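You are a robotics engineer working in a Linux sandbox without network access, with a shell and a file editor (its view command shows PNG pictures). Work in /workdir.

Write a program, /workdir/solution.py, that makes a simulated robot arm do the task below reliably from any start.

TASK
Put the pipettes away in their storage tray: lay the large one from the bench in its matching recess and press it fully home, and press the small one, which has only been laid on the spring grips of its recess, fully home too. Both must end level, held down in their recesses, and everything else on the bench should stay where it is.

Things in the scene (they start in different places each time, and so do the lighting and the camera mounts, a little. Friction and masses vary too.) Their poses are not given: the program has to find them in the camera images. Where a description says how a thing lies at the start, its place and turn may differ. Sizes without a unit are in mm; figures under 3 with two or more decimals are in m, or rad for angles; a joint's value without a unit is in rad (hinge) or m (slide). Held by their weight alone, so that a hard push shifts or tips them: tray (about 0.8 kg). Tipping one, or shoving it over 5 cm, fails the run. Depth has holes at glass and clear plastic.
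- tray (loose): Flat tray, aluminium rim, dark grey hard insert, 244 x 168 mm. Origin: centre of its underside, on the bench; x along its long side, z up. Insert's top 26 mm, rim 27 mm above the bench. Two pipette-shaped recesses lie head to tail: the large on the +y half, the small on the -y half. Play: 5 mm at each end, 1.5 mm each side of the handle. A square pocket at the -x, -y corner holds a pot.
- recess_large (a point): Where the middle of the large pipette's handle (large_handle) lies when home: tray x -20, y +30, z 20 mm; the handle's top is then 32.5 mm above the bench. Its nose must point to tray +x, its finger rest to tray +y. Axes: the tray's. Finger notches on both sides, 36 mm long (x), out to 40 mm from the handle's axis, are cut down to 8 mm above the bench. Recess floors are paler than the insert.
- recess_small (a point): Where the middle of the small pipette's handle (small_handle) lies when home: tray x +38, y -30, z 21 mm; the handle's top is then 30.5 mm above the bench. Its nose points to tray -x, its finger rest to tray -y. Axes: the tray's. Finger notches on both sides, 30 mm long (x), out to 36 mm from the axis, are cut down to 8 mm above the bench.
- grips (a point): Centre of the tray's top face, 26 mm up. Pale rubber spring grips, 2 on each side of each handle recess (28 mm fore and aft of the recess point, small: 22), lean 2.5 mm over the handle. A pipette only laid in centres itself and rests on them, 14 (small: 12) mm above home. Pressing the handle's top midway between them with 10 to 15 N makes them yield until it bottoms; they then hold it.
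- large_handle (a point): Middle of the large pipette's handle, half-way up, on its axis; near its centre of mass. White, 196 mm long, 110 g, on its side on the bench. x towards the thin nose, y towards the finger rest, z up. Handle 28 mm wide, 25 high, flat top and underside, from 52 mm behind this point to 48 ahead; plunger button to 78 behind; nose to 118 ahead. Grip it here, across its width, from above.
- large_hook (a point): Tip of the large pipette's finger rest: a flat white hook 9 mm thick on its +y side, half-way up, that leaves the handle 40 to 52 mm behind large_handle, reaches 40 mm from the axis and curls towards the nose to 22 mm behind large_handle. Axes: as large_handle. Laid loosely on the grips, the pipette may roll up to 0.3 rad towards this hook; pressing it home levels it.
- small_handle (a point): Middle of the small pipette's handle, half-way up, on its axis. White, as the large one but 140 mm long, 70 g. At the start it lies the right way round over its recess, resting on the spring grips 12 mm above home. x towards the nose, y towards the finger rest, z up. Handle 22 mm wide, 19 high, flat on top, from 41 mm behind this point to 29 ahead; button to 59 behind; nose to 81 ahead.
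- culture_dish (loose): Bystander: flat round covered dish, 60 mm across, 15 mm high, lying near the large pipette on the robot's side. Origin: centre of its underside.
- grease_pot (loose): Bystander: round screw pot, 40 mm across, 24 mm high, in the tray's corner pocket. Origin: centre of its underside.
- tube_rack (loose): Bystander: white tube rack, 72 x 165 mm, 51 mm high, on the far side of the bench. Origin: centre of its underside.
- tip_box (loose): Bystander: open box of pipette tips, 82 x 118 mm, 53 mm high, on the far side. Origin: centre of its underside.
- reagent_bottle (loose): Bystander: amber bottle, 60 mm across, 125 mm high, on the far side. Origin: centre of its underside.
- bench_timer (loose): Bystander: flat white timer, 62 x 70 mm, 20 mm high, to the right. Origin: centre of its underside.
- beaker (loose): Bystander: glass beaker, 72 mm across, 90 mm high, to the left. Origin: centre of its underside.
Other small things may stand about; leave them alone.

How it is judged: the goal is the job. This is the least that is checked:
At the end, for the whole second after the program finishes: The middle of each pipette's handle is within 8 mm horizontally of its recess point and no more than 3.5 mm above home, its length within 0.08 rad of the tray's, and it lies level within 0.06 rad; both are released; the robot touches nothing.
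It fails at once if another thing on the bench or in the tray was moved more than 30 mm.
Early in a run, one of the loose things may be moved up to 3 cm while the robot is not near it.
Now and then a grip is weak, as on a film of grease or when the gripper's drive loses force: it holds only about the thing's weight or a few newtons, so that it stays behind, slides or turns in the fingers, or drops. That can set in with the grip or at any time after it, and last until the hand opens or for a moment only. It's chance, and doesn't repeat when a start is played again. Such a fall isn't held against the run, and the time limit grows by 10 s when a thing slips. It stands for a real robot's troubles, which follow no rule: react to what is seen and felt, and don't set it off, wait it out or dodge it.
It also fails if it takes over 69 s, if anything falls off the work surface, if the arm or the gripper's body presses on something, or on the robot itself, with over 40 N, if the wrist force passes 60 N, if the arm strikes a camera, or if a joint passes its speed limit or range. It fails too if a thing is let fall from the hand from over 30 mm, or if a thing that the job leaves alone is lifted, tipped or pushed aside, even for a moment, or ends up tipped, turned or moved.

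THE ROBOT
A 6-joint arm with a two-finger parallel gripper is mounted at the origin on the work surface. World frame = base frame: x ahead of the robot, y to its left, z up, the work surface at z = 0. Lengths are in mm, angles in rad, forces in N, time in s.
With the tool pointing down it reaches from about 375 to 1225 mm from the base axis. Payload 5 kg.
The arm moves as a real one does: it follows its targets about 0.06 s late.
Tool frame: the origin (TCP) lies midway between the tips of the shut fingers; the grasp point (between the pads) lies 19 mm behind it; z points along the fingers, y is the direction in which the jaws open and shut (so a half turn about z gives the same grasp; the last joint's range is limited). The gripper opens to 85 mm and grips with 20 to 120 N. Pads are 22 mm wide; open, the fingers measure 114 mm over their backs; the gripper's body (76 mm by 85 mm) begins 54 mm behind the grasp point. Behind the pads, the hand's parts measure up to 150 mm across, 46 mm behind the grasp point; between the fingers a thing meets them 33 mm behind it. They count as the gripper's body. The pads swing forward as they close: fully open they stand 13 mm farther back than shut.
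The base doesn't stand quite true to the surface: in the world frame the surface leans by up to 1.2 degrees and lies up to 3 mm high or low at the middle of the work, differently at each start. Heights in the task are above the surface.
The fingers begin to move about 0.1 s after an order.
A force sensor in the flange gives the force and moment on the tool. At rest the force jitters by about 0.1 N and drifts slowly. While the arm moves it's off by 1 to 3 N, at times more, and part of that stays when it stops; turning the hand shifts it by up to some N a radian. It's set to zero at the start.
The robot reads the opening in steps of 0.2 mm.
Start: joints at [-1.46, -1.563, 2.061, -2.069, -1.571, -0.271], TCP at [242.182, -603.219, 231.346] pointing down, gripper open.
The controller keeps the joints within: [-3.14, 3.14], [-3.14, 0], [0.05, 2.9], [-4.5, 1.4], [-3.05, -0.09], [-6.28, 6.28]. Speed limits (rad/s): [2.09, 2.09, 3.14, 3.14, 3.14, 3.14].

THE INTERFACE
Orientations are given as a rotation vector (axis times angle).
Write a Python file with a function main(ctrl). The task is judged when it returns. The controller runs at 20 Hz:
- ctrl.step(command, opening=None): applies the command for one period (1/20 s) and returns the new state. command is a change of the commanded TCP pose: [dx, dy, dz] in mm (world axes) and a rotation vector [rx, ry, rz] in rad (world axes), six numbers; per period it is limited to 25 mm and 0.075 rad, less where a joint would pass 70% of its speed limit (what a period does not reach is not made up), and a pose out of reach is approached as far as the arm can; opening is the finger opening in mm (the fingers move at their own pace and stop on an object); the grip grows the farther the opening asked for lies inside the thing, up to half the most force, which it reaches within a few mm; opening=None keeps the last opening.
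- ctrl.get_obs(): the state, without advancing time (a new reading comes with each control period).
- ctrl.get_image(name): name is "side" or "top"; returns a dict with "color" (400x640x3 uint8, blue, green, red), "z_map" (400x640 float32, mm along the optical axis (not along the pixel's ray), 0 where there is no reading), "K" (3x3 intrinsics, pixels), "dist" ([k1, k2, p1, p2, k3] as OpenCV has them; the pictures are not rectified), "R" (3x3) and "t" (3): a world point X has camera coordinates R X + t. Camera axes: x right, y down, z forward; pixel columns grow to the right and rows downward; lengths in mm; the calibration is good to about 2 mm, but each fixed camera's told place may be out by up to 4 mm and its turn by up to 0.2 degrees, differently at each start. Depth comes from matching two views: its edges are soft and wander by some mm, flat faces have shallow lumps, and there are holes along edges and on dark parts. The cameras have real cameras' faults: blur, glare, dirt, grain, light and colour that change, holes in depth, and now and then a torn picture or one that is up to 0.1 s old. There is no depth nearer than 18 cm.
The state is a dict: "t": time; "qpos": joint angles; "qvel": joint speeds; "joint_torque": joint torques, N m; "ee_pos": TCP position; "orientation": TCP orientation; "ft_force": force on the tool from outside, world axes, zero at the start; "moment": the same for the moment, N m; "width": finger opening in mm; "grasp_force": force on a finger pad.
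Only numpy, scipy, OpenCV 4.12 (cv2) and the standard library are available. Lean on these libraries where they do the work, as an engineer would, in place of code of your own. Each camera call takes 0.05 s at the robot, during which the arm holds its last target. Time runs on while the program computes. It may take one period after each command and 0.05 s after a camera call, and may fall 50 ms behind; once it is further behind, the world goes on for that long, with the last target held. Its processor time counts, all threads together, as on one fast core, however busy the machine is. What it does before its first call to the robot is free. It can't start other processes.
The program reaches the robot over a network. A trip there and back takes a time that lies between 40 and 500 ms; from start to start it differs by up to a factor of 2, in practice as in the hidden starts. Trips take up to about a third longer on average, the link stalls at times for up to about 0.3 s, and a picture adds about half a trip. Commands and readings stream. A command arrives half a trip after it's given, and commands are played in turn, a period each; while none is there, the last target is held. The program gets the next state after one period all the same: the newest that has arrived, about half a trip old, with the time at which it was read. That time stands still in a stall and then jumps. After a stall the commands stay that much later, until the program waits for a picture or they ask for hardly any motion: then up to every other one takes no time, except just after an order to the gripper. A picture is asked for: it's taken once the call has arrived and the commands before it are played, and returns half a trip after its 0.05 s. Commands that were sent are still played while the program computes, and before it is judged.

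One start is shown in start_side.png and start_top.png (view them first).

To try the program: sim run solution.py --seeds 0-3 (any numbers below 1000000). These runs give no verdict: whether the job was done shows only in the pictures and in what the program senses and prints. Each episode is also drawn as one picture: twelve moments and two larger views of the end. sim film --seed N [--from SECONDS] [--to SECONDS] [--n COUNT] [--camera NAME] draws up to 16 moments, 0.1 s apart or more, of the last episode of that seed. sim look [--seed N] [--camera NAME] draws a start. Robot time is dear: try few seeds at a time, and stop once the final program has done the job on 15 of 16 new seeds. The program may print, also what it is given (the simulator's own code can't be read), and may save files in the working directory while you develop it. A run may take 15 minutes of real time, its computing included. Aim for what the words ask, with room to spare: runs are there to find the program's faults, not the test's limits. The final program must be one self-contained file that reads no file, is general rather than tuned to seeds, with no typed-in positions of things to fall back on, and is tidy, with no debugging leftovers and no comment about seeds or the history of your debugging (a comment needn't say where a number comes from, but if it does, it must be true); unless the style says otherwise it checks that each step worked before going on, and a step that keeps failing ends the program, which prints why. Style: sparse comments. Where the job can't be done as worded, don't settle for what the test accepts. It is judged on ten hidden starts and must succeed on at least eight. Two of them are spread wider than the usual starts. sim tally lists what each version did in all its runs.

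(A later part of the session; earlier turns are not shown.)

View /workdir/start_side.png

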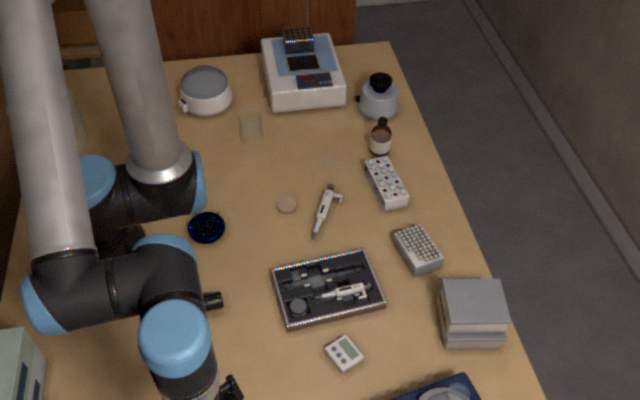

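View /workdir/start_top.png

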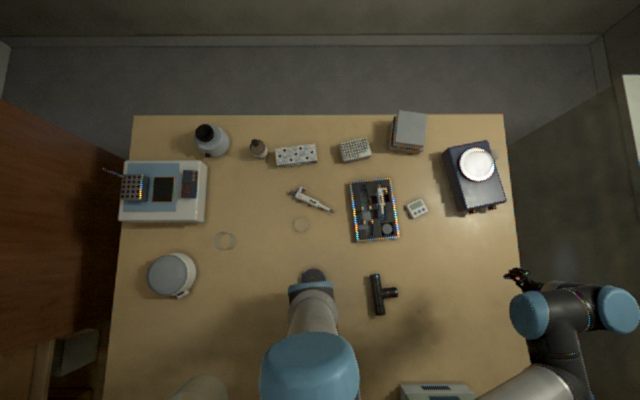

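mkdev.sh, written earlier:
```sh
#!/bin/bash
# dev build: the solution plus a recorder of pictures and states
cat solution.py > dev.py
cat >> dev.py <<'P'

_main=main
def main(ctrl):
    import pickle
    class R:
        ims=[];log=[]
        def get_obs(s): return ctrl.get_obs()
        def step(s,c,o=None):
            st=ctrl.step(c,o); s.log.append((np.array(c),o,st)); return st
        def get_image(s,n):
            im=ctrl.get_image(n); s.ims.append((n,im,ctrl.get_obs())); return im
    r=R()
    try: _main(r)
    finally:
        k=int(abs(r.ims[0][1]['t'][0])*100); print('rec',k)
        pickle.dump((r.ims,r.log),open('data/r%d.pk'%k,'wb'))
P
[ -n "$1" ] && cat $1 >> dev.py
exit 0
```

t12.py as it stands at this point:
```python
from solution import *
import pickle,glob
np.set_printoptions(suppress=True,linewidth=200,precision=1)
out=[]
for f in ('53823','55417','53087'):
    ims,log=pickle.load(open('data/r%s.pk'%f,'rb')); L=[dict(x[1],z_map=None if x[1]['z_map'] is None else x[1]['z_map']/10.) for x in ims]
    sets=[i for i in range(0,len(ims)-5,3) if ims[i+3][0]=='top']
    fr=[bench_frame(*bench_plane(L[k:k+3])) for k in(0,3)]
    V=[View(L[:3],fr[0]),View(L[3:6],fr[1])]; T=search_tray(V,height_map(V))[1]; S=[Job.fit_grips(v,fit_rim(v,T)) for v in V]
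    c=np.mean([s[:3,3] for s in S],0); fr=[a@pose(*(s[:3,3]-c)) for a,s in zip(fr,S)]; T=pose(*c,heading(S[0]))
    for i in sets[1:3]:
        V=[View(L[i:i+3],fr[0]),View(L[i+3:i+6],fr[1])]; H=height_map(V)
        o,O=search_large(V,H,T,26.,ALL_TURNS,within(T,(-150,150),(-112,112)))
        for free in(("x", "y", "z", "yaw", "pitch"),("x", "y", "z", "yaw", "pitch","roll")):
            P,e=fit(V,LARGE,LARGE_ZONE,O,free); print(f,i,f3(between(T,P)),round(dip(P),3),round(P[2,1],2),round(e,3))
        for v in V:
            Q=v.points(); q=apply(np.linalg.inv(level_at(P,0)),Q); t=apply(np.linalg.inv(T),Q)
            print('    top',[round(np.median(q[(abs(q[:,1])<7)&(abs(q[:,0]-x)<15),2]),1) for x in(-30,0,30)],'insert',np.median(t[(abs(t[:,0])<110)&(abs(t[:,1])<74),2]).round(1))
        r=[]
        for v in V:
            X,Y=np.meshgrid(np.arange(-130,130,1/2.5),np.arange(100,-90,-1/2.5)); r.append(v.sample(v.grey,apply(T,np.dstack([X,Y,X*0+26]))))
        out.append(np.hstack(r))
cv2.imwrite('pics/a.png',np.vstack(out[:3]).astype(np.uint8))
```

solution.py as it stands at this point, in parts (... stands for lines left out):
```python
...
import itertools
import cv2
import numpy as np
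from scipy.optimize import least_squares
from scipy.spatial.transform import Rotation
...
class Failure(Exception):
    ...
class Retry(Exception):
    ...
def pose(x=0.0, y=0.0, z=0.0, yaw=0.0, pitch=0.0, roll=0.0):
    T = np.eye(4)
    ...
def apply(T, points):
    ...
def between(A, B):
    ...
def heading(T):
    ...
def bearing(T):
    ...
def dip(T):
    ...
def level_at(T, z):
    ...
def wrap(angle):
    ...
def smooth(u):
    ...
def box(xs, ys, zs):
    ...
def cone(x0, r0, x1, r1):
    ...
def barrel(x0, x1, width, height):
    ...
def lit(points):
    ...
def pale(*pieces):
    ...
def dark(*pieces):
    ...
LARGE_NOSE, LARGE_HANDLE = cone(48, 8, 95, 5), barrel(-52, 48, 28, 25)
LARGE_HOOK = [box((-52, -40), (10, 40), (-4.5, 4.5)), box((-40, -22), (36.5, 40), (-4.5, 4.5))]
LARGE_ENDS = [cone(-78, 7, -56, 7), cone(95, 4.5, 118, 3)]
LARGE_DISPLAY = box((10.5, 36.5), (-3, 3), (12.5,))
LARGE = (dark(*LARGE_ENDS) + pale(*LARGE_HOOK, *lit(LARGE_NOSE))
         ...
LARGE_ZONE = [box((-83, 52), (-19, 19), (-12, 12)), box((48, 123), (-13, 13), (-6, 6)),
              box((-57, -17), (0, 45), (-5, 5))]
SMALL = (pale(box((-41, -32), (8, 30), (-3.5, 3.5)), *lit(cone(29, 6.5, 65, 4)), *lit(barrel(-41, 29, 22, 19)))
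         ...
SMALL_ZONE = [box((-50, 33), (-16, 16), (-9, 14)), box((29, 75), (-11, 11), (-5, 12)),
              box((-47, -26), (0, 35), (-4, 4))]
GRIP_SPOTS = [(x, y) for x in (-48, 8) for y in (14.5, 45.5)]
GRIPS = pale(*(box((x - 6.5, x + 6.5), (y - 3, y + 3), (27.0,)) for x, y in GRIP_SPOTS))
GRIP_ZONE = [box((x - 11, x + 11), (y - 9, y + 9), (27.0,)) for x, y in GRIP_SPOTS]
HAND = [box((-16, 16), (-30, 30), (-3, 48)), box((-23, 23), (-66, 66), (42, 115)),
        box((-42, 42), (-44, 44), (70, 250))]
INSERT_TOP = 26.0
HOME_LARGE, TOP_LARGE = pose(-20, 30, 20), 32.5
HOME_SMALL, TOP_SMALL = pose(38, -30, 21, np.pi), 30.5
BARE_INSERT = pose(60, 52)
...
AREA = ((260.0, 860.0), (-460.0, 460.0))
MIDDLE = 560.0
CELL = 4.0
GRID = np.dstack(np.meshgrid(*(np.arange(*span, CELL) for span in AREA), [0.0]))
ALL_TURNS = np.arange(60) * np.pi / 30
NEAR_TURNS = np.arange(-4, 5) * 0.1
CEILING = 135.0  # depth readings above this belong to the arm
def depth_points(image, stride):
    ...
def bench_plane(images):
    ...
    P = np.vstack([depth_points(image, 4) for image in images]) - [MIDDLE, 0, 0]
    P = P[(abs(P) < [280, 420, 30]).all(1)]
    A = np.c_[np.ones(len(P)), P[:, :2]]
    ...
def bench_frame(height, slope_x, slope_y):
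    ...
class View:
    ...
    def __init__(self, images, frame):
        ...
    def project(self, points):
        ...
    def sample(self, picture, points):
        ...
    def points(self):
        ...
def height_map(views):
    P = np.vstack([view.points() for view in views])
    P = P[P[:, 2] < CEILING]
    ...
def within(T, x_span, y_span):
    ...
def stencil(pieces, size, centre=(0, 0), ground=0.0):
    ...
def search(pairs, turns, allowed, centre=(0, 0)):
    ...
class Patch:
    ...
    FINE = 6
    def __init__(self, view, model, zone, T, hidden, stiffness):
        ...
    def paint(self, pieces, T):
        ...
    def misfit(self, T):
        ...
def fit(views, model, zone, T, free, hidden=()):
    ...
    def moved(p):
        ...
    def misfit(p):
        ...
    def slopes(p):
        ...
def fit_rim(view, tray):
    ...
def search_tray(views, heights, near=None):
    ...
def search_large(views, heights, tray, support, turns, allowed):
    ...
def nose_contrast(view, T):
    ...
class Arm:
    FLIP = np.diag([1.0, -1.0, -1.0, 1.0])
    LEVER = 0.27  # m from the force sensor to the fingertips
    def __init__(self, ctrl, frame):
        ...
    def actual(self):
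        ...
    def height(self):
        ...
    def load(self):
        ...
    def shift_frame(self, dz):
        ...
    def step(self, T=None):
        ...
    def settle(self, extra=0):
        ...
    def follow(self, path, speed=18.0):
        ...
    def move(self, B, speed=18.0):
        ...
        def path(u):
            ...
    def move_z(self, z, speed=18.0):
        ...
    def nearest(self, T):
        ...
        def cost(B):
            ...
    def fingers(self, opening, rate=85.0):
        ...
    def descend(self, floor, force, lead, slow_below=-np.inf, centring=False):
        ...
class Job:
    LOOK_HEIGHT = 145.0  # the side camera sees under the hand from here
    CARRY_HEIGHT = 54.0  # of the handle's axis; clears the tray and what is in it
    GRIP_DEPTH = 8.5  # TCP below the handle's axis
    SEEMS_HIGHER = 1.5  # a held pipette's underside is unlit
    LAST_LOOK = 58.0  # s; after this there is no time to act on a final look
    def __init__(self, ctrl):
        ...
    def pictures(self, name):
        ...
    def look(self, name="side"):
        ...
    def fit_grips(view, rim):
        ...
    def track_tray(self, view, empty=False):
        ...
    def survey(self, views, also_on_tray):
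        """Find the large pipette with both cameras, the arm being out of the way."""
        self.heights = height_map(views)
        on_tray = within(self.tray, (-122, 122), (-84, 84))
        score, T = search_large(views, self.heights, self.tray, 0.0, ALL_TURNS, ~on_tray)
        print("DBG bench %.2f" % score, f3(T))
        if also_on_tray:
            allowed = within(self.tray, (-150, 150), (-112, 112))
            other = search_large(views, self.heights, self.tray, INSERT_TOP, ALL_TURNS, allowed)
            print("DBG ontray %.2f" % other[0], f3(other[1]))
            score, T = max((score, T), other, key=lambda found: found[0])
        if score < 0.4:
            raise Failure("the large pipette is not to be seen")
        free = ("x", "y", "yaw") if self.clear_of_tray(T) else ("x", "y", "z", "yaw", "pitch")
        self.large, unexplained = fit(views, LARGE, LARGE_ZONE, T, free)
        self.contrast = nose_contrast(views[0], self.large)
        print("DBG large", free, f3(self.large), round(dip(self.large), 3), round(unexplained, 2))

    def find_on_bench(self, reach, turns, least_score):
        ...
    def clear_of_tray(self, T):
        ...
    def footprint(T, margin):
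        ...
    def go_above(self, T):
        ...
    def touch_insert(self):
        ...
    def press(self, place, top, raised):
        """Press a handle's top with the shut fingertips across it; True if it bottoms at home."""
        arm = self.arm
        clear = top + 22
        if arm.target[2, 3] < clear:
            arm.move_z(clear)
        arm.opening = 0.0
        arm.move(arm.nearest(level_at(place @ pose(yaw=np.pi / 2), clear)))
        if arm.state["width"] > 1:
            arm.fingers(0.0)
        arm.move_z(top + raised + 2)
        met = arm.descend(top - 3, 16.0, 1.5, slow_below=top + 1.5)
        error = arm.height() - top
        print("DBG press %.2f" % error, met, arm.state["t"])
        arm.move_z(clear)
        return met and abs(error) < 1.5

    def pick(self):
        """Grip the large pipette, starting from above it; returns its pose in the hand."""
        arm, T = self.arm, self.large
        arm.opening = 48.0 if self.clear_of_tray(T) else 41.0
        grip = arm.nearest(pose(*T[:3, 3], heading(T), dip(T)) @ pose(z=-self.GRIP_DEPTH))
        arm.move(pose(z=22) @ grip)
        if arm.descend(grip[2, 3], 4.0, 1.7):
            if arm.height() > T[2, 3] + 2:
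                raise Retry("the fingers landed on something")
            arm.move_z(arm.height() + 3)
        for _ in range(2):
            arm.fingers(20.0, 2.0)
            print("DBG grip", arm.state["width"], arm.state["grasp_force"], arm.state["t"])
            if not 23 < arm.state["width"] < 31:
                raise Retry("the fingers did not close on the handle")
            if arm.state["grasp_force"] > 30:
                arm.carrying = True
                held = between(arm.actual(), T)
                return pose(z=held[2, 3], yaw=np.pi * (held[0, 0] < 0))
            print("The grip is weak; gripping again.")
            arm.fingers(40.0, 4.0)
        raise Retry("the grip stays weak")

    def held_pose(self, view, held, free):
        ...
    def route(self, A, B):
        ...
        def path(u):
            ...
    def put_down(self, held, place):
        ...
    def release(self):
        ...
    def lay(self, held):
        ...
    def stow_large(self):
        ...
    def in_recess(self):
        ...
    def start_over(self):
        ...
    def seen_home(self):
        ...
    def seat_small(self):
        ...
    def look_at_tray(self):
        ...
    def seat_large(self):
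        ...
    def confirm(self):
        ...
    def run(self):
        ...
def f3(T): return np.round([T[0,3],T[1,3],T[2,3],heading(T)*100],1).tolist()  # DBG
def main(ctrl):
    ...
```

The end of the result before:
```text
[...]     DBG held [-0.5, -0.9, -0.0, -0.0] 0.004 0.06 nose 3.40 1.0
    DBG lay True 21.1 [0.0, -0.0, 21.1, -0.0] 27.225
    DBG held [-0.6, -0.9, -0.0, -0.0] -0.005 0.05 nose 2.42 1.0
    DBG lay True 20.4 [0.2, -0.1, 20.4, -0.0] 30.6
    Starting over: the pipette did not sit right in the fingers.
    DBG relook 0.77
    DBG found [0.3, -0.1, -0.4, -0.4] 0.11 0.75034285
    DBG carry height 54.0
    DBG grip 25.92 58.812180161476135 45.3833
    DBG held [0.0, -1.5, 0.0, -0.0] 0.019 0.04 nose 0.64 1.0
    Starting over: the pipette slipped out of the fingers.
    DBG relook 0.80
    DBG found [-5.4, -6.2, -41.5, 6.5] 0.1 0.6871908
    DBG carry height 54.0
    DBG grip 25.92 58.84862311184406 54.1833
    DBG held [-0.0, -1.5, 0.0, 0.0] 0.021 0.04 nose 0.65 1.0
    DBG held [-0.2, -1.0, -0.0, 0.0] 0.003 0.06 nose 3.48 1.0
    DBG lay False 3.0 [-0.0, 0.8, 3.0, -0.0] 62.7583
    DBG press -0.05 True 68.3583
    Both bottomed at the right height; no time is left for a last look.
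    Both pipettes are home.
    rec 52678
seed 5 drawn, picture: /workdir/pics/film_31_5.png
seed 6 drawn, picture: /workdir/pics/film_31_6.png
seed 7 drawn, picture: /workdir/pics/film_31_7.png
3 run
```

```bash
cd /workdir; sed -i "s/('53823','55417','53087')/('53823','54570')/; s/sets\[1:3\]/sets[1:3]/" t12.py; OMP_NUM_THREADS=1 python3 t12.py
```

View /workdir/pics/a.png

```text
DBG grips [-0.5, 1.3, 0.0, -0.0] 0.2
DBG grips [0.4, -0.7, 0.0, 0.0] 0.26
53823 15 [-29.1, 31.2, 27.9, -2.9] 0.028 0.0 0.114
53823 15 [-28.5, 31.2, 24.6, -2.6] -0.008 0.28 0.097
    top [np.float64(46.0), np.float64(40.1), np.float64(38.7)] insert 25.3
    top [np.float64(49.5), np.float64(41.7), np.float64(39.5)] insert 24.4
53823 21 [-32.9, 30.1, 18.8, -2.3] 0.041 -0.0 0.123
53823 21 [-32.9, 30.1, 20.4, -2.6] 0.06 -0.08 0.107
    top [np.float64(45.0), np.float64(37.3), np.float64(33.0)] insert 24.4
    top [np.float64(55.9), np.float64(44.7), np.float64(35.4)] insert 24.4
DBG grips [2.4, 0.2, 0.0, -0.0] 0.12
DBG grips [0.7, -1.2, 0.0, -0.0] 0.21
54570 15 [-17.2, 5.2, 44.6, 2.1] 0.046 0.0 0.065
54570 15 [-17.2, 7.5, 40.0, 0.3] 0.004 0.31 0.047
    top [np.float64(47.9), np.float64(37.5), np.float64(41.7)] insert 25.9
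    top [np.float64(53.5), np.float64(51.5), np.float64(51.8)] insert 23.6
```

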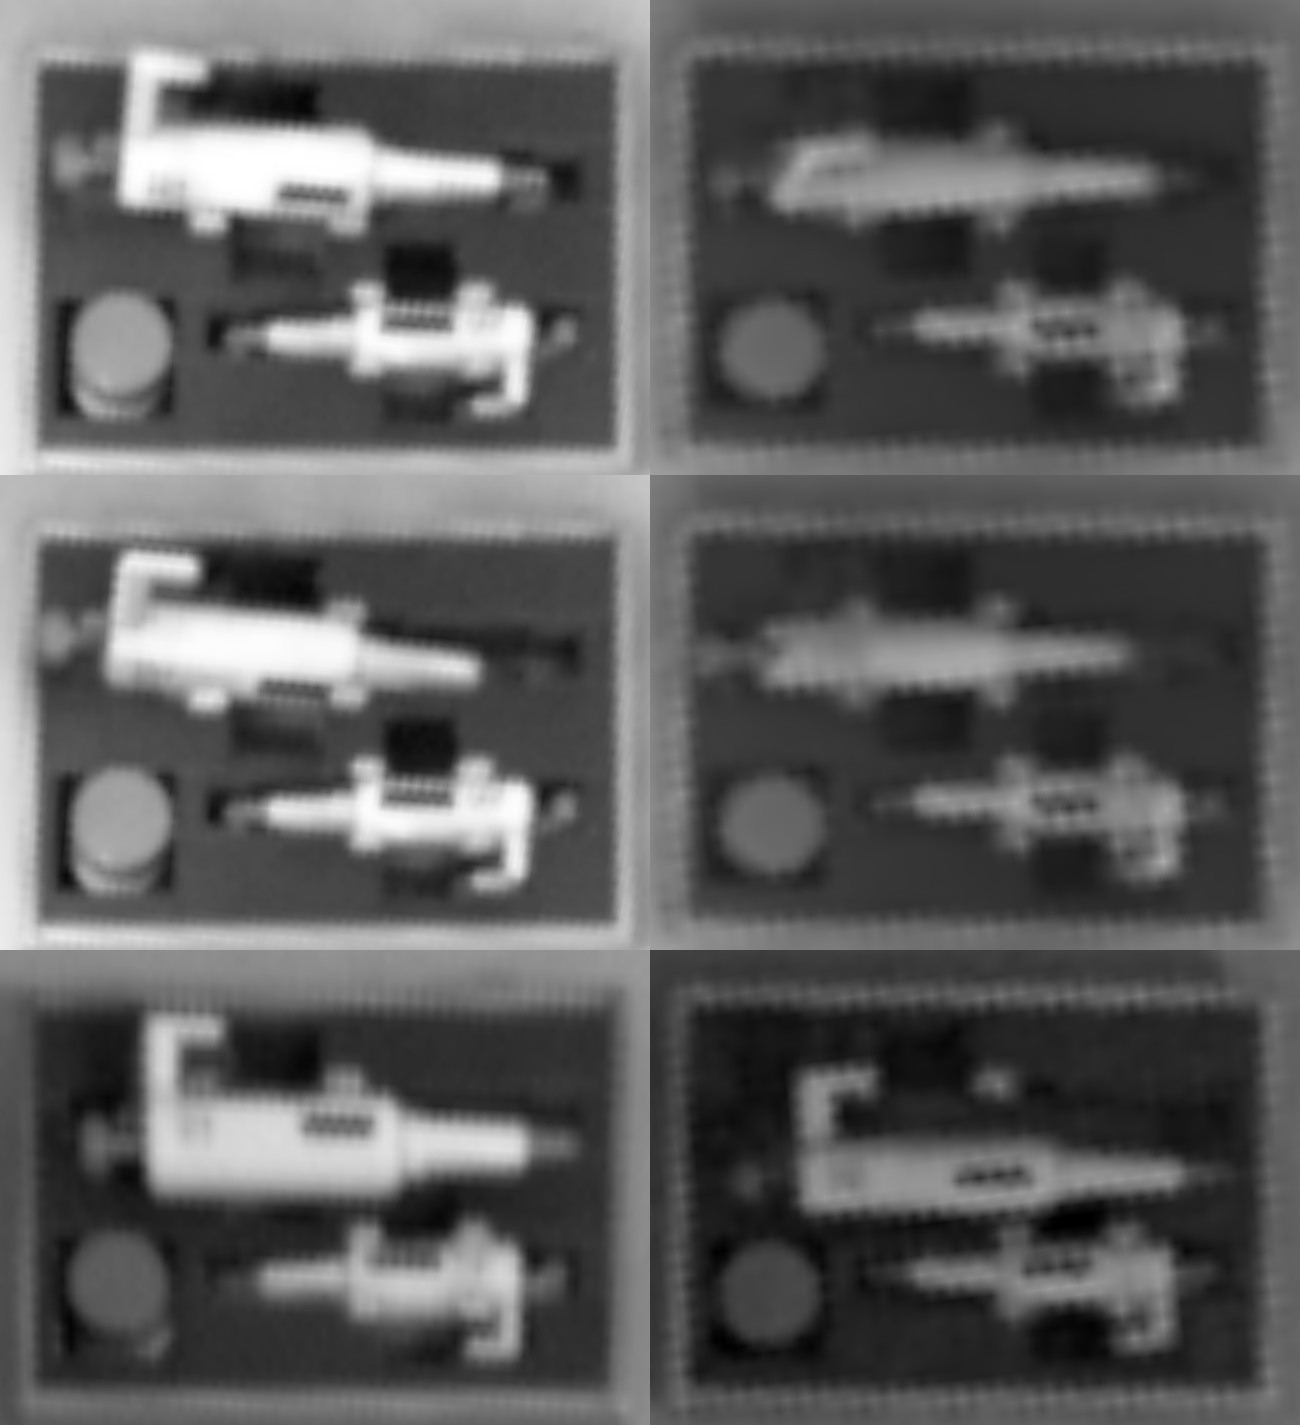

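```bash
cd /workdir; python3 - <<'E'
import re
s=open('solution.py').read()
def rep(a,b):
    global s
    assert s.count(a)==1,a
    s=s.replace(a,b)
rep('''("x", "y", "z", "yaw", "pitch")
        self.large, unexplained = fit(views, LARGE, LARGE_ZONE, T, free)
''','''("x", "y", "z", "yaw", "pitch", "roll")
        T, _ = fit(views, LARGE, LARGE_ZONE, T, free)
        self.large = pose(*T[:3, 3], heading(T), dip(T))
''')
rep("arm.nearest(pose(*T[:3, 3], heading(T), dip(T)) @ pose(z=-self.GRIP_DEPTH))","arm.nearest(T @ pose(z=-self.GRIP_DEPTH))")
open('solution_dbg.py','w').write(s)
s=''.join(l for l in s.splitlines(True) if 'DBG' not in l)
s=re.sub(r'\n{4,}','\n\n\n',s)
rep('''        arm.move_z(clear)
        return met''','''        print(f"Pressed to {error:+.1f} mm from the height of home.")
        arm.move_z(clear)
        return met''')
open('solution.py','w').write(s)
E
sed -n '/^# -* moving/,$p' solution.py; awk 'length>120' solution.py; python3 -m pyflakes solution.py
```

```text
# ---------------------------------------------------------------- moving

class Arm:
    FLIP = np.diag([1.0, -1.0, -1.0, 1.0])
    LEVER = 0.27  # m from the force sensor to the fingertips

    def __init__(self, ctrl, frame):
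        self.ctrl, self.frame = ctrl, frame
        self.state = ctrl.get_obs()
        self.target = self.actual()
        self.opening = 85.0
        self.carrying = False

    def actual(self):
        T = pose(*self.state["ee_pos"])
        T[:3, :3] = Rotation.from_rotvec(self.state["orientation"]).as_matrix()
        return between(self.frame, T @ self.FLIP)

    def height(self):
        return self.actual()[2, 3]

    def load(self):
        """The upward force on the hand, and the force along its jaws as the moment shows it."""
        x_axis = self.frame[:3, :3] @ self.target[:3, 0]
        return np.array([self.state["ft_force"][2], self.state["moment"] @ x_axis / self.LEVER])

    def shift_frame(self, dz):
        self.frame = self.frame @ pose(z=dz)
        self.target = pose(z=-dz) @ self.target

    def step(self, T=None):
        T = self.target if T is None else T
        shift = T[:3, 3] - self.target[:3, 3]
        turn = Rotation.from_matrix(T[:3, :3] @ self.target[:3, :3].T).as_rotvec()
        self.target = T
        self.state = self.ctrl.step((np.array([shift, turn]) @ self.frame[:3, :3].T).ravel(), self.opening)
        if self.carrying and self.state["width"] < 22.5:
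            self.carrying = False
            raise Retry("the pipette slipped out of the fingers")

    def settle(self, extra=0):
        for _ in range(50):
            error = between(self.target, self.actual())
            if np.linalg.norm(error[:3, 3]) < 0.4 and abs(heading(error)) < 0.004:
                break
            self.step()
        else:
            raise Failure("the arm is held up short of its target")
        for _ in range(extra):
            self.step()

    def follow(self, path, speed=18.0):
        """Move along path(0..1), speeding up and slowing down evenly."""
        knots = np.linspace(0, 1, 13)
        poses = [path(u) for u in knots]
        periods = [0.0]
        for A, B in zip(poses, poses[1:]):
            D = between(A, B)
            turn = Rotation.from_matrix(D[:3, :3]).magnitude()
            wrist = heading(D) - bearing(B) + bearing(A)
            periods.append(max(np.linalg.norm(D[:3, 3]) / speed, turn / 0.065, abs(wrist) / 0.085, 1e-4))
        periods = np.cumsum(periods)
        cruise = int(np.ceil(periods[-1]))
        pace = np.convolve(np.ones(cruise), np.ones(min(7, 3 + cruise)))
        for u in np.interp(np.cumsum(pace) / pace.sum() * periods[-1], periods, knots):
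            self.step(path(u))

    def move(self, B, speed=18.0):
        """Move to B, swinging about the base."""
        A = self.target
        turn = Rotation.from_matrix(B[:3, :3] @ A[:3, :3].T).as_rotvec()
        a, b = (np.array([np.hypot(*T[:2, 3]), bearing(T), T[2, 3]]) for T in (A, B))

        def path(u):
            radius, angle, z = a + u * (b - a)
            T = pose(radius * np.cos(angle), radius * np.sin(angle), z)
            T[:3, :3] = Rotation.from_rotvec(u * turn).as_matrix() @ A[:3, :3]
            return T

        self.follow(path, speed)

    def move_z(self, z, speed=18.0):
        self.move(pose(z=z - self.target[2, 3]) @ self.target, speed)

    def nearest(self, T):
        """T or its half turn, whichever takes less turning and leaves the last joint less wound up."""
        def cost(B):
            turn = wrap(heading(B) - heading(self.target))
            joint = self.state["qpos"][5] + wrap(heading(self.actual()) - heading(self.target)) - turn
            return abs(turn) + 0.5 * abs(joint + bearing(B) - bearing(self.actual()))

        return min(T, T @ pose(yaw=np.pi), key=cost)

    def fingers(self, opening, rate=85.0):
        """Work the fingers and wait until they have stopped."""
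        while self.opening != opening:
            self.opening += np.clip(opening - self.opening, -rate, rate)
            self.step()
        since, width = self.state["t"] + 0.35, self.state["width"]
        while self.state["t"] < since:
            self.step()
            if abs(self.state["width"] - width) > 0.3:
                since, width = max(since, self.state["t"] + 0.12), self.state["width"]

    def descend(self, floor, force, lead, slow_below=-np.inf, centring=False):
        """Go down to `floor` or until `force` is met; True if it was met.

        The target never leads the hand's last known height by much more than `lead`,
        which bounds the force however late the readings come.
        """
        self.settle(1)
        samples = []
        for _ in range(3):
            self.step()
            samples.append(self.load())
        zero = np.mean(samples, 0)
        pauses = 25
        deadline = self.state["t"] + 15
        while self.state["t"] < deadline:
            up, side = self.load() - zero
            if up > force:
                return True
            if self.height() < floor + 0.2:
                return False
            z = self.target[2, 3]
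            if z < slow_below:
                lead = min(lead, 0.8)
            goal = min(z, max(z - lead / 3, self.height() - lead - max(up, 0) / 45, floor))
            slide = 0.0
            if centring and abs(side) > 0.3:
                slide = np.clip(0.1 * side, -0.2, 0.2)
                if abs(side) > 0.9 and pauses:
                    goal, pauses = z, pauses - 1
            self.step(pose(z=goal - z) @ self.target @ pose(y=slide))
        return True


# ---------------------------------------------------------------- the job

class Job:
    LOOK_HEIGHT = 145.0  # the side camera sees under the hand from here
    CARRY_HEIGHT = 54.0  # of the handle's axis; clears the tray and what is in it
    GRIP_DEPTH = 8.5  # TCP below the handle's axis
    SEEMS_HIGHER = 1.5  # a held pipette's underside is unlit
    LAST_LOOK = 58.0  # s; after this there is no time to act on a final look

    def __init__(self, ctrl):
        self.ctrl = ctrl
        shots = {name: self.pictures(name) for name in ("side", "top")}
        planes = {name: bench_plane(images) for name, images in shots.items()}
        self.frames = {name: bench_frame(*plane) for name, plane in planes.items()}
        height, slope_x, slope_y = np.mean(list(planes.values()), 0)
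        self.arm = Arm(ctrl, bench_frame(np.clip(height, -3, 3), slope_x, slope_y))
        self.parked = self.arm.target

        # The cameras' errors are independent: shift both to where they see the tray on average.
        views = [View(shots[name], self.frames[name]) for name in shots]
        score, rough = search_tray(views, height_map(views))
        if score < 0.45:
            raise Failure("the tray is not to be seen")
        seen = [self.fit_grips(view, fit_rim(view, rough)) for view in views]
        centre = np.mean([T[:3, 3] for T in seen], 0)
        for name, view, T in zip(shots, views, seen):
            self.frames[name] = view.frame = view.frame @ pose(*(T[:3, 3] - centre))
        self.tray = pose(*centre, heading(seen[0]))
        self.rim = self.tray
        self.survey(views, also_on_tray=False)

    def pictures(self, name):
        return [self.ctrl.get_image(name) for _ in range(3)]

    def look(self, name="side"):
        self.arm.settle(1)
        return View(self.pictures(name), self.frames[name])

    @staticmethod
    def fit_grips(view, rim):
        """The tray's pose with its place taken from the grips of the empty large recess."""
        tray, unexplained = fit([view], GRIPS, GRIP_ZONE, rim, ("x", "y"))
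        return tray if unexplained < 0.45 and np.linalg.norm(between(rim, tray)[:2, 3]) < 3 else rim

    def track_tray(self, view, empty=False):
        """Update the tray's pose from a side view; `empty` if the large recess is in plain sight."""
        score, rough = search_tray([view], height_map([view]), self.tray)
        if score < 0.45:
            print("The tray is hard to see; keeping its last pose.")
            return
        rim = fit_rim(view, rough)
        change = between(self.rim, rim)
        moved = np.linalg.norm(change[:2, 3]) > 3.5 or abs(heading(change)) > 0.02
        if empty:
            self.tray, self.rim = self.fit_grips(view, rim), rim
        elif moved:
            self.tray, self.rim = rim @ between(self.rim, self.tray), rim

    def survey(self, views, also_on_tray):
        """Find the large pipette with both cameras, the arm being out of the way."""
        self.heights = height_map(views)
        on_tray = within(self.tray, (-122, 122), (-84, 84))
        score, T = search_large(views, self.heights, self.tray, 0.0, ALL_TURNS, ~on_tray)
        if also_on_tray:
            allowed = within(self.tray, (-150, 150), (-112, 112))
            other = search_large(views, self.heights, self.tray, INSERT_TOP, ALL_TURNS, allowed)
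            score, T = max((score, T), other, key=lambda found: found[0])
        if score < 0.4:
            raise Failure("the large pipette is not to be seen")
        free = ("x", "y", "yaw") if self.clear_of_tray(T) else ("x", "y", "z", "yaw", "pitch", "roll")
        T, _ = fit(views, LARGE, LARGE_ZONE, T, free)
        self.large = pose(*T[:3, 3], heading(T), dip(T))
        self.contrast = nose_contrast(views[0], self.large)

    def find_on_bench(self, reach, turns, least_score):
        """Look for the large pipette from above where it is thought to lie; True if found."""
        self.go_above(self.large)
        view = self.look()
        near = within(level_at(self.large, 0), (-reach, reach), (-reach, reach))
        score, T = search_large([view], height_map([view]), self.tray, 0.0, turns, near)
        if score < least_score or not self.clear_of_tray(T):
            return False
        self.large, _ = fit([view], LARGE, LARGE_ZONE, T, ("x", "y", "yaw"))
        self.contrast = nose_contrast(view, self.large)
        return True

    def clear_of_tray(self, T):
        return not within(self.tray, (-122, 122), (-84, 84))[self.footprint(T, 0)].any()

    @staticmethod
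    def footprint(T, margin):
        return (within(T, (-78 - margin, 118 + margin), (-10 - margin, 10 + margin))
                | within(T, (-52 - margin, 20 + margin), (-14 - margin, 40 + margin)))

    def go_above(self, T):
        arm = self.arm
        if arm.target[2, 3] < self.LOOK_HEIGHT - 40:
            arm.move_z(self.LOOK_HEIGHT - 40)
        arm.move(arm.nearest(level_at(T, self.LOOK_HEIGHT)))

    def touch_insert(self):
        """Set the height of the bench frame by touching the tray's insert."""
        arm = self.arm
        spot = arm.nearest(self.tray @ BARE_INSERT @ pose(yaw=np.pi / 2))
        arm.move(level_at(spot, INSERT_TOP + 7.5))
        if not arm.descend(INSERT_TOP - 9, 3.0, 0.8):
            raise Failure("the tray is not where it was seen")
        arm.shift_frame(arm.height() - INSERT_TOP)

    def press(self, place, top, raised):
        """Press a handle's top with the shut fingertips across it; True if it bottoms at home."""
        arm = self.arm
        clear = top + 22
        if arm.target[2, 3] < clear:
            arm.move_z(clear)
        arm.opening = 0.0
        arm.move(arm.nearest(level_at(place @ pose(yaw=np.pi / 2), clear)))
        if arm.state["width"] > 1:
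            arm.fingers(0.0)
        arm.move_z(top + raised + 2)
        met = arm.descend(top - 3, 16.0, 1.5, slow_below=top + 1.5)
        error = arm.height() - top
        print(f"Pressed to {error:+.1f} mm from the height of home.")
        arm.move_z(clear)
        return met and abs(error) < 1.5

    def pick(self):
        """Grip the large pipette, starting from above it; returns its pose in the hand."""
        arm, T = self.arm, self.large
        arm.opening = 48.0 if self.clear_of_tray(T) else 41.0
        grip = arm.nearest(T @ pose(z=-self.GRIP_DEPTH))
        arm.move(pose(z=22) @ grip)
        if arm.descend(grip[2, 3], 4.0, 1.7):
            if arm.height() > T[2, 3] + 2:
                raise Retry("the fingers landed on something")
            arm.move_z(arm.height() + 3)
        for _ in range(2):
            arm.fingers(20.0, 2.0)
            if not 23 < arm.state["width"] < 31:
                raise Retry("the fingers did not close on the handle")
            if arm.state["grasp_force"] > 30:
                arm.carrying = True
                held = between(arm.actual(), T)
                return pose(z=held[2, 3], yaw=np.pi * (held[0, 0] < 0))
            print("The grip is weak; gripping again.")
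            arm.fingers(40.0, 4.0)
        raise Retry("the grip stays weak")

    def held_pose(self, view, held, free):
        """The held pipette's pose as the camera sees it, or None if it has shifted much in the fingers."""
        hand = self.arm.actual()
        T, unexplained = fit([view], LARGE, LARGE_ZONE, pose(z=self.SEEMS_HIGHER) @ hand @ held, free,
                             [apply(hand, points) for points in HAND])
        sound = unexplained < 0.45 and nose_contrast(view, T) > 0.3 * min(self.contrast, 0.5)
        T = pose(z=-self.SEEMS_HIGHER) @ T
        off = between(hand @ held, T)
        return T if sound and abs(off[0, 3]) < 18 and abs(off[1, 3]) < 14 and abs(dip(off)) < 0.2 else None

    def route(self, A, B):
        """The pipette's level path from A to B, which turns in its middle part, and its clear height."""
        turn = wrap(heading(B) - heading(A))

        def path(u):
            x, y = A[:2, 3] + u * (B[:2, 3] - A[:2, 3])
            return pose(x, y, 0, heading(A) + turn * smooth((u - 0.1) / 0.8))

        swept = np.any([self.footprint(path(u), 12) for u in np.linspace(0, 1, 25)], 0)
        return path, max(self.heights[swept].max() + 21, self.CARRY_HEIGHT)

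    def put_down(self, held, place):
        """Lower the held pipette onto the place it came from."""
        arm = self.arm
        hand = place @ np.linalg.inv(held)
        arm.settle(4)
        arm.move(pose(z=30) @ hand, 4)
        arm.descend(hand[2, 3] + 0.5, 15.0, 1.6)

    def release(self):
        self.arm.carrying = False
        if self.arm.opening < 38:
            self.arm.fingers(38.0, 4.0)

    def lay(self, held):
        """Line the held pipette up with its recess by sight and lower it in; True if it went in."""
        arm = self.arm
        for _ in range(2):
            hover = self.CARRY_HEIGHT - held[2, 3]
            if arm.target[2, 3] > hover + 3 and arm.descend(hover, 6.0, 1.7):
                return False
            view = self.look()
            self.track_tray(view)
            T = self.held_pose(view, held, ("x", "y", "pitch"))
            if T is None:
                return False
            in_hand = between(arm.actual(), T)
            if abs(dip(T)) < 0.06:
                in_hand[:3, :3] = held[:3, :3]
            home = self.tray @ HOME_LARGE @ np.linalg.inv(in_hand)
            arm.move(pose(z=arm.target[2, 3] - home[2, 3]) @ home, 6)
            met = arm.descend(home[2, 3] + 3, 8.0, 1.5, centring=True)
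            left = arm.height() - home[2, 3]
            if left < 15.5:
                if met:
                    arm.move_z(arm.height() + 0.5)
                return True
            # Stopped on top of the grips: any height beyond theirs is how far it has slid down in the fingers.
            held = pose(z=-max(left - 20.5, 0)) @ held
            arm.move_z(self.CARRY_HEIGHT - held[2, 3])
        return False

    def stow_large(self):
        """Bring the large pipette into its recess; returns where to press it."""
        arm, source = self.arm, self.large
        path, height = self.route(source, self.tray @ HOME_LARGE)
        height = max(height, source[2, 3] + 25)
        held = self.pick()
        to_hand = np.linalg.inv(held)
        try:
            arm.move_z(height - held[2, 3], 8)
            if abs(dip(source)) > 0.01:
                arm.move(level_at(source, height) @ to_hand)
            if self.held_pose(self.look(), held, ("y", "pitch")) is not None:
                arm.follow(lambda u: level_at(path(u), height) @ to_hand, 11)
                if self.lay(held):
                    return arm.actual()
                arm.move_z(height + 25 - held[2, 3])
                arm.follow(lambda u: level_at(path(1 - u), height + 25) @ to_hand, 11)
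            self.put_down(held, source)
            raise Retry("the pipette did not sit right in the fingers")
        finally:
            self.large = arm.actual() @ held

    def in_recess(self):
        off = between(self.tray @ HOME_LARGE, self.large)
        return abs(off[0, 3]) < 11 and abs(off[1, 3]) < 5 and abs(heading(off)) < 0.08 and abs(dip(off)) < 0.25

    def start_over(self):
        """Let go, and find the large pipette again."""
        self.release()
        self.arm.move_z(self.LOOK_HEIGHT)
        if self.clear_of_tray(self.large) and self.find_on_bench(70, ALL_TURNS, 0.55):
            return
        self.arm.move(self.parked)
        views = [self.look("side"), self.look("top")]
        self.track_tray(views[0])
        self.survey(views, also_on_tray=True)
        self.go_above(self.large)

    def seen_home(self):
        """Whether the large and the small pipette are each seen to lie at home."""
        self.arm.move_z(self.LOOK_HEIGHT)
        view = self.look()
        self.track_tray(view)
        verdicts = []
        for model, zone, home in ((LARGE, LARGE_ZONE, HOME_LARGE), (SMALL, SMALL_ZONE, HOME_SMALL)):
            showing = [(is_pale, np.maximum(points, [-np.inf, -np.inf, 1.0])) for is_pale, points in model]
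            T, unexplained = fit([view], showing, zone, self.tray @ home, ("x", "y", "yaw"))
            off = between(self.tray @ home, T)
            verdicts.append(unexplained < 0.45 and abs(off[0, 3]) < 8 and abs(off[1, 3]) < 4.5
                            and abs(heading(off)) < 0.08)
        return verdicts

    def seat_small(self):
        for _ in range(3):
            if self.press(self.tray @ HOME_SMALL, TOP_SMALL, 12.0):
                return
            self.look_at_tray()
        raise Failure("the small pipette does not go home")

    def look_at_tray(self):
        self.go_above(self.tray @ pose(yaw=np.pi / 2))
        self.track_tray(self.look(), empty=True)

    def seat_large(self):
        self.arm.opening = 48.0
        self.find_on_bench(45, heading(self.large) + NEAR_TURNS, 0.4)
        just_pressed = False
        for _ in range(4):
            try:
                if self.in_recess() and not just_pressed:
                    place = self.tray @ HOME_LARGE
                else:
                    just_pressed = False
                    place = self.stow_large()
                    self.release()
                if self.press(place, TOP_LARGE, 14.0):
                    return
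                just_pressed = True
                raise Retry("the large pipette did not go home")
            except Retry as trouble:
                print(f"Starting over: {trouble}.")
                self.start_over()
        raise Failure("the large pipette could not be put away in four tries")

    def confirm(self):
        if self.arm.state["t"] > self.LAST_LOOK:
            print("Both bottomed at the right height; no time is left for a last look.")
            return
        large, small = self.seen_home()
        if not large:
            self.press(self.tray @ HOME_LARGE, TOP_LARGE, 14.0)
        if not small:
            self.press(self.tray @ HOME_SMALL, TOP_SMALL, 12.0)
        if not (large and small or all(self.seen_home())):
            raise Failure("both pipettes were pressed home, but are not both seen to stay there")

    def run(self):
        self.arm.opening = 0.0
        self.look_at_tray()
        self.touch_insert()
        self.seat_small()
        self.seat_large()
        self.confirm()


def main(ctrl):
    try:
        Job(ctrl).run()
        print("Both pipettes are home.")
    except Failure as reason:
        print(f"Stopped: {reason}.")
```

```bash
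cd /workdir; python3 - <<'E'
s=open('solution.py').read()
def rep(a,b):
    global s
    assert s.count(a)==1,a
    s=s.replace(a,b)
rep("INSERT_TOP - 9, 3.0, 0.8","INSERT_TOP - 9, 5.0, 0.8")
rep("arm.descend(grip[2, 3], 4.0, 1.7)","arm.descend(grip[2, 3], 5.0, 1.7)")
rep("# a held pipette's underside is unlit","# the side camera's fit to a held pipette runs a little high")
rep("# m from the force sensor to the fingertips","# m, roughly from the force sensor to the fingertips")
rep('''        for _ in range(3):
            if self.press(self.tray @ HOME_SMALL, TOP_SMALL, 12.0):
                return
            self.look_at_tray()
        raise Failure("the small pipette does not go home")

    def look_at_tray(self):
        self.go_above(self.tray @ pose(yaw=np.pi / 2))
        self.track_tray(self.look(), empty=True)
''','''        self.arm.opening = 0.0
        for _ in range(3):
            self.go_above(self.tray @ pose(yaw=np.pi / 2))
            self.track_tray(self.look(), empty=True)
            self.touch_insert()
            if self.press(self.tray @ HOME_SMALL, TOP_SMALL, 12.0):
                return
        raise Failure("the small pipette does not go home")
''')
rep('''        self.arm.opening = 0.0
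        self.look_at_tray()
        self.touch_insert()
        self.seat_small()''','''        self.seat_small()''')
rep("    def fingers(self, opening, rate=85.0):","    def fingers(self, opening, rate=85.0):")
open('solution.py','w').write(s)
E
sim run solution.py --seeds 100-107
```

```text
seed 100: ran (37.15 s, 1.66 s of it while the program computed)
  peaks (forces smoothed over 0.04 s; joint_speed as a share of its limit): {'wrist_N': 26.16, 'joint_speed': 0.51}
  printed:
    Pressed to -0.3 mm from the height of home.
    Pressed to -0.2 mm from the height of home.
    Both pipettes are home.
seed 101: ran (35.13 s, 1.63 s of it while the program computed)
  peaks (forces smoothed over 0.04 s; joint_speed as a share of its limit): {'wrist_N': 23.99, 'joint_speed': 0.5}
  printed:
    Pressed to -0.3 mm from the height of home.
    Pressed to -0.1 mm from the height of home.
    Both pipettes are home.
seed 102: ran (37.73 s, 1.89 s of it while the program computed)
  peaks (forces smoothed over 0.04 s; joint_speed as a share of its limit): {'wrist_N': 24.52, 'joint_speed': 0.42}
  printed:
    Pressed to -0.3 mm from the height of home.
    Pressed to -0.2 mm from the height of home.
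    Both pipettes are home.
seed 103: ran (38.68 s, 1.34 s of it while the program computed)
  peaks (forces smoothed over 0.04 s; joint_speed as a share of its limit): {'wrist_N': 28.44, 'joint_speed': 0.51}
  printed:
    Pressed to +0.0 mm from the height of home.
    Pressed to -0.1 mm from the height of home.
    Both pipettes are home.
seed 104: ran (40.02 s, 1.39 s of it while the program computed)
  peaks (forces smoothed over 0.04 s; joint_speed as a share of its limit): {'wrist_N': 21.03, 'joint_speed': 0.4}
  printed:
    Pressed to -0.3 mm from the height of home.
    Pressed to -0.4 mm from the height of home.
    Both pipettes are home.
seed 105: ran (37.92 s, 1.97 s of it while the program computed)
  peaks (forces smoothed over 0.04 s; joint_speed as a share of its limit): {'wrist_N': 23.93, 'joint_speed': 0.4}
  printed:
    Pressed to -0.0 mm from the height of home.
    Pressed to -0.1 mm from the height of home.
    Both pipettes are home.
seed 106: ran (37.82 s, 1.59 s of it while the program computed)
  peaks (forces smoothed over 0.04 s; joint_speed as a share of its limit): {'wrist_N': 22.04, 'joint_speed': 0.5}
  printed:
    Pressed to -0.3 mm from the height of home.
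    Pressed to +0.0 mm from the height of home.
    Both pipettes are home.
seed 107: ran (36.92 s, 2.24 s of it while the program computed)
  peaks (forces smoothed over 0.04 s; joint_speed as a share of its limit): {'wrist_N': 23.68, 'joint_speed': 0.4}
  printed:
    Pressed to -0.4 mm from the height of home.
    Pressed to -0.1 mm from the height of home.
    Both pipettes are home.
seed 100 drawn, picture: /workdir/pics/film_39_100.png
seed 101 drawn, picture: /workdir/pics/film_39_101.png
seed 102 drawn, picture: /workdir/pics/film_39_102.png
seed 103 drawn, picture: /workdir/pics/film_39_103.png
seed 104 drawn, picture: /workdir/pics/film_39_104.png
seed 105 drawn, picture: /workdir/pics/film_39_105.png
seed 106 drawn, picture: /workdir/pics/film_39_106.png
seed 107 drawn, picture: /workdir/pics/film_39_107.png
8 run
```

```bash
cd /workdir; sim run solution.py --seeds 108-115; sim tally; python3 - <<'E'
import cv2,glob,numpy as np
ims=[cv2.imread(glob.glob(f'pics/film_*_{s}.png')[0])[675:,600:][60:330,130:480] for s in range(100,116)]
cv2.imwrite('pics/a.png',cv2.resize(np.vstack([np.hstack(ims[i:i+4]) for i in range(0,16,4)]),None,fx=1.35,fy=1.35,interpolation=cv2.INTER_CUBIC))
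E
```

View /workdir/pics/a.png

```text
seed 108: ran (42.86 s, 2.38 s of it while the program computed)
  peaks (forces smoothed over 0.04 s; joint_speed as a share of its limit): {'wrist_N': 20.03, 'joint_speed': 0.47}
  printed:
    Pressed to -0.2 mm from the height of home.
    Pressed to -0.2 mm from the height of home.
    Both pipettes are home.
seed 109: ran (37.98 s, 2.06 s of it while the program computed)
  peaks (forces smoothed over 0.04 s; joint_speed as a share of its limit): {'wrist_N': 31.88, 'joint_speed': 0.53}
  printed:
    Pressed to -0.3 mm from the height of home.
    Pressed to -0.3 mm from the height of home.
    Both pipettes are home.
seed 110: ran (38.08 s, 2.12 s of it while the program computed)
  peaks (forces smoothed over 0.04 s; joint_speed as a share of its limit): {'wrist_N': 24.66, 'joint_speed': 0.51}
  printed:
    Pressed to -0.4 mm from the height of home.
    Pressed to -0.2 mm from the height of home.
    Both pipettes are home.
seed 111: ran (40.82 s, 2.75 s of it while the program computed)
  peaks (forces smoothed over 0.04 s; joint_speed as a share of its limit): {'wrist_N': 24.74, 'joint_speed': 0.4}
  printed:
    Pressed to -0.2 mm from the height of home.
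    Pressed to -0.2 mm from the height of home.
    Both pipettes are home.
seed 112: ran (37.38 s, 2.27 s of it while the program computed)
  peaks (forces smoothed over 0.04 s; joint_speed as a share of its limit): {'wrist_N': 27.39, 'joint_speed': 0.4}
  printed:
    Pressed to -0.1 mm from the height of home.
    Pressed to +0.0 mm from the height of home.
    Both pipettes are home.
seed 113: ran (38.45 s, 2.61 s of it while the program computed)
  peaks (forces smoothed over 0.04 s; joint_speed as a share of its limit): {'wrist_N': 26.0, 'joint_speed': 0.43}
  printed:
    Pressed to -0.2 mm from the height of home.
    Pressed to -0.1 mm from the height of home.
    Both pipettes are home.
seed 114: ran (37.23 s, 2.48 s of it while the program computed)
  peaks (forces smoothed over 0.04 s; joint_speed as a share of its limit): {'wrist_N': 25.79, 'joint_speed': 0.53}
  printed:
    Pressed to -0.2 mm from the height of home.
    Pressed to -0.4 mm from the height of home.
    Both pipettes are home.
seed 115: ran (37.83 s, 2.22 s of it while the program computed)
  peaks (forces smoothed over 0.04 s; joint_speed as a share of its limit): {'wrist_N': 26.79, 'joint_speed': 0.54}
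  printed:
    Pressed to -0.2 mm from the height of home.
    Pressed to -0.0 mm from the height of home.
    Both pipettes are home.
seed 108 drawn, picture: /workdir/pics/film_47_108.png
seed 109 drawn, picture: /workdir/pics/film_47_109.png
seed 110 drawn, picture: /workdir/pics/film_47_110.png
seed 111 drawn, picture: /workdir/pics/film_47_111.png
seed 112 drawn, picture: /workdir/pics/film_47_112.png
seed 113 drawn, picture: /workdir/pics/film_47_113.png
seed 114 drawn, picture: /workdir/pics/film_47_114.png
seed 115 drawn, picture: /workdir/pics/film_47_115.png
8 run
version 1, cap.py: 6 runs, on seeds 0-5; peak wrist force 0 N, highest fall 0 mm, largest shift of a thing to be left alone 0 mm
version 2, exp1.py: 2 runs, on seeds 0-1; peak wrist force 41 N, highest fall 0 mm, largest shift of a thing to be left alone 3 mm
version 3, dev.py: 4 runs, on seeds 2-5; peak wrist force 26 N, highest fall 1 mm, largest shift of a thing to be left alone 0 mm
version 4, dev.py: 6 runs, on seeds 3-8; peak wrist force 26 N, highest fall 1 mm, largest shift of a thing to be left alone 0 mm
version 5, dev.py: 6 runs, on seeds 3-8; peak wrist force 28 N, highest fall 27 mm, largest shift of a thing to be left alone 1 mm
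version 6, dev.py: 4 runs, on seeds 0,3,5-6; peak wrist force 64 N, highest fall 20 mm, largest shift of a thing to be left alone 1 mm
version 7, dev.py: 3 runs, on seeds 5-7; peak wrist force 39 N, highest fall 17 mm, largest shift of a thing to be left alone 2 mm
version 8, solution.py as it stands: 16 runs, on seeds 100-115; peak wrist force 32 N, highest fall 1 mm, largest shift of a thing to be left alone 1 mm
```

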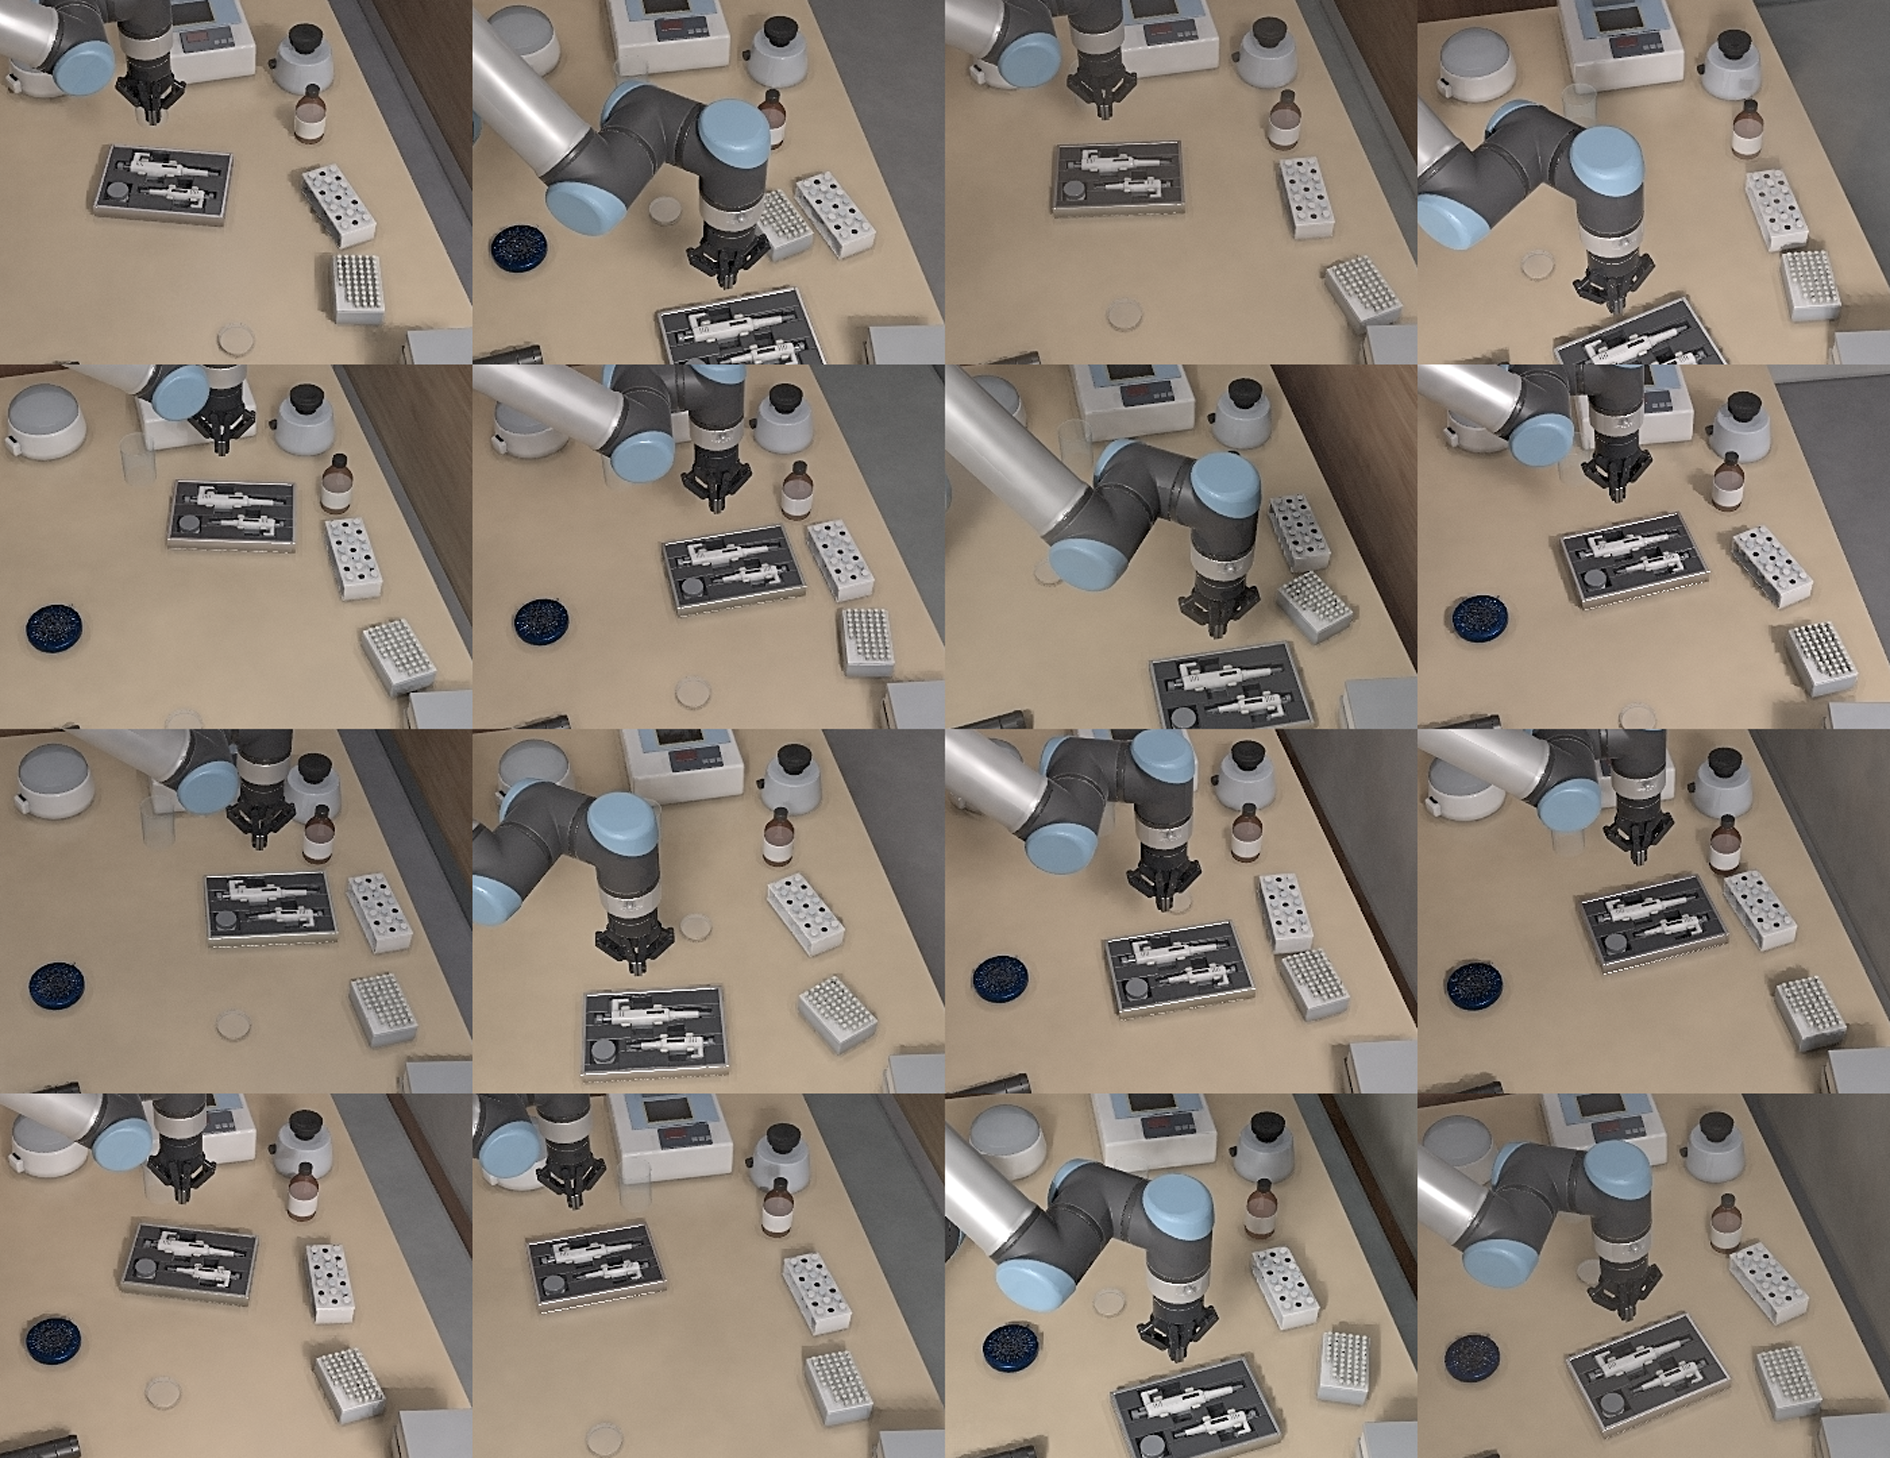

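```bash
cd /workdir; grep -n -i -E "dbg|seed|open\(|pickle" solution.py; grep -n "#" solution.py | grep -v -- "-----"; wc -l solution.py; rm -rf data dev.py exp1*.py inj.py solution_dbg.py t[0-9]*.py v[23].py viz.py per.py cap.py lg.py mkdev.sh __pycache__; ls
```

```text
94:# A model is a list of pale and dark convex pieces, painted in order. Its zone is what is looked at.
126:CEILING = 135.0  # depth readings above this belong to the arm
160:        self.white = color @ np.float32([0.55, 0.45, 0.0])  # blue sets white apart from the tan bench
266:    start = np.full(len(free), 3.0)  # its length sets the solver's first step
352:    LEVER = 0.27  # m, roughly from the force sensor to the fingertips
488:    LOOK_HEIGHT = 145.0  # the side camera sees under the hand from here
489:    CARRY_HEIGHT = 54.0  # of the handle's axis; clears the tray and what is in it
490:    GRIP_DEPTH = 8.5  # TCP below the handle's axis
491:    SEEMS_HIGHER = 1.5  # the side camera's fit to a held pipette runs a little high
492:    LAST_LOOK = 58.0  # s; after this there is no time to act on a final look
503:        # The cameras' errors are independent: shift both to where they see the tray on average.
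690:            # Stopped on top of the grips: any height beyond theirs is how far it has slid down in the fingers.
801 solution.py
pics
solution.py
start_side.png
start_top.png
```

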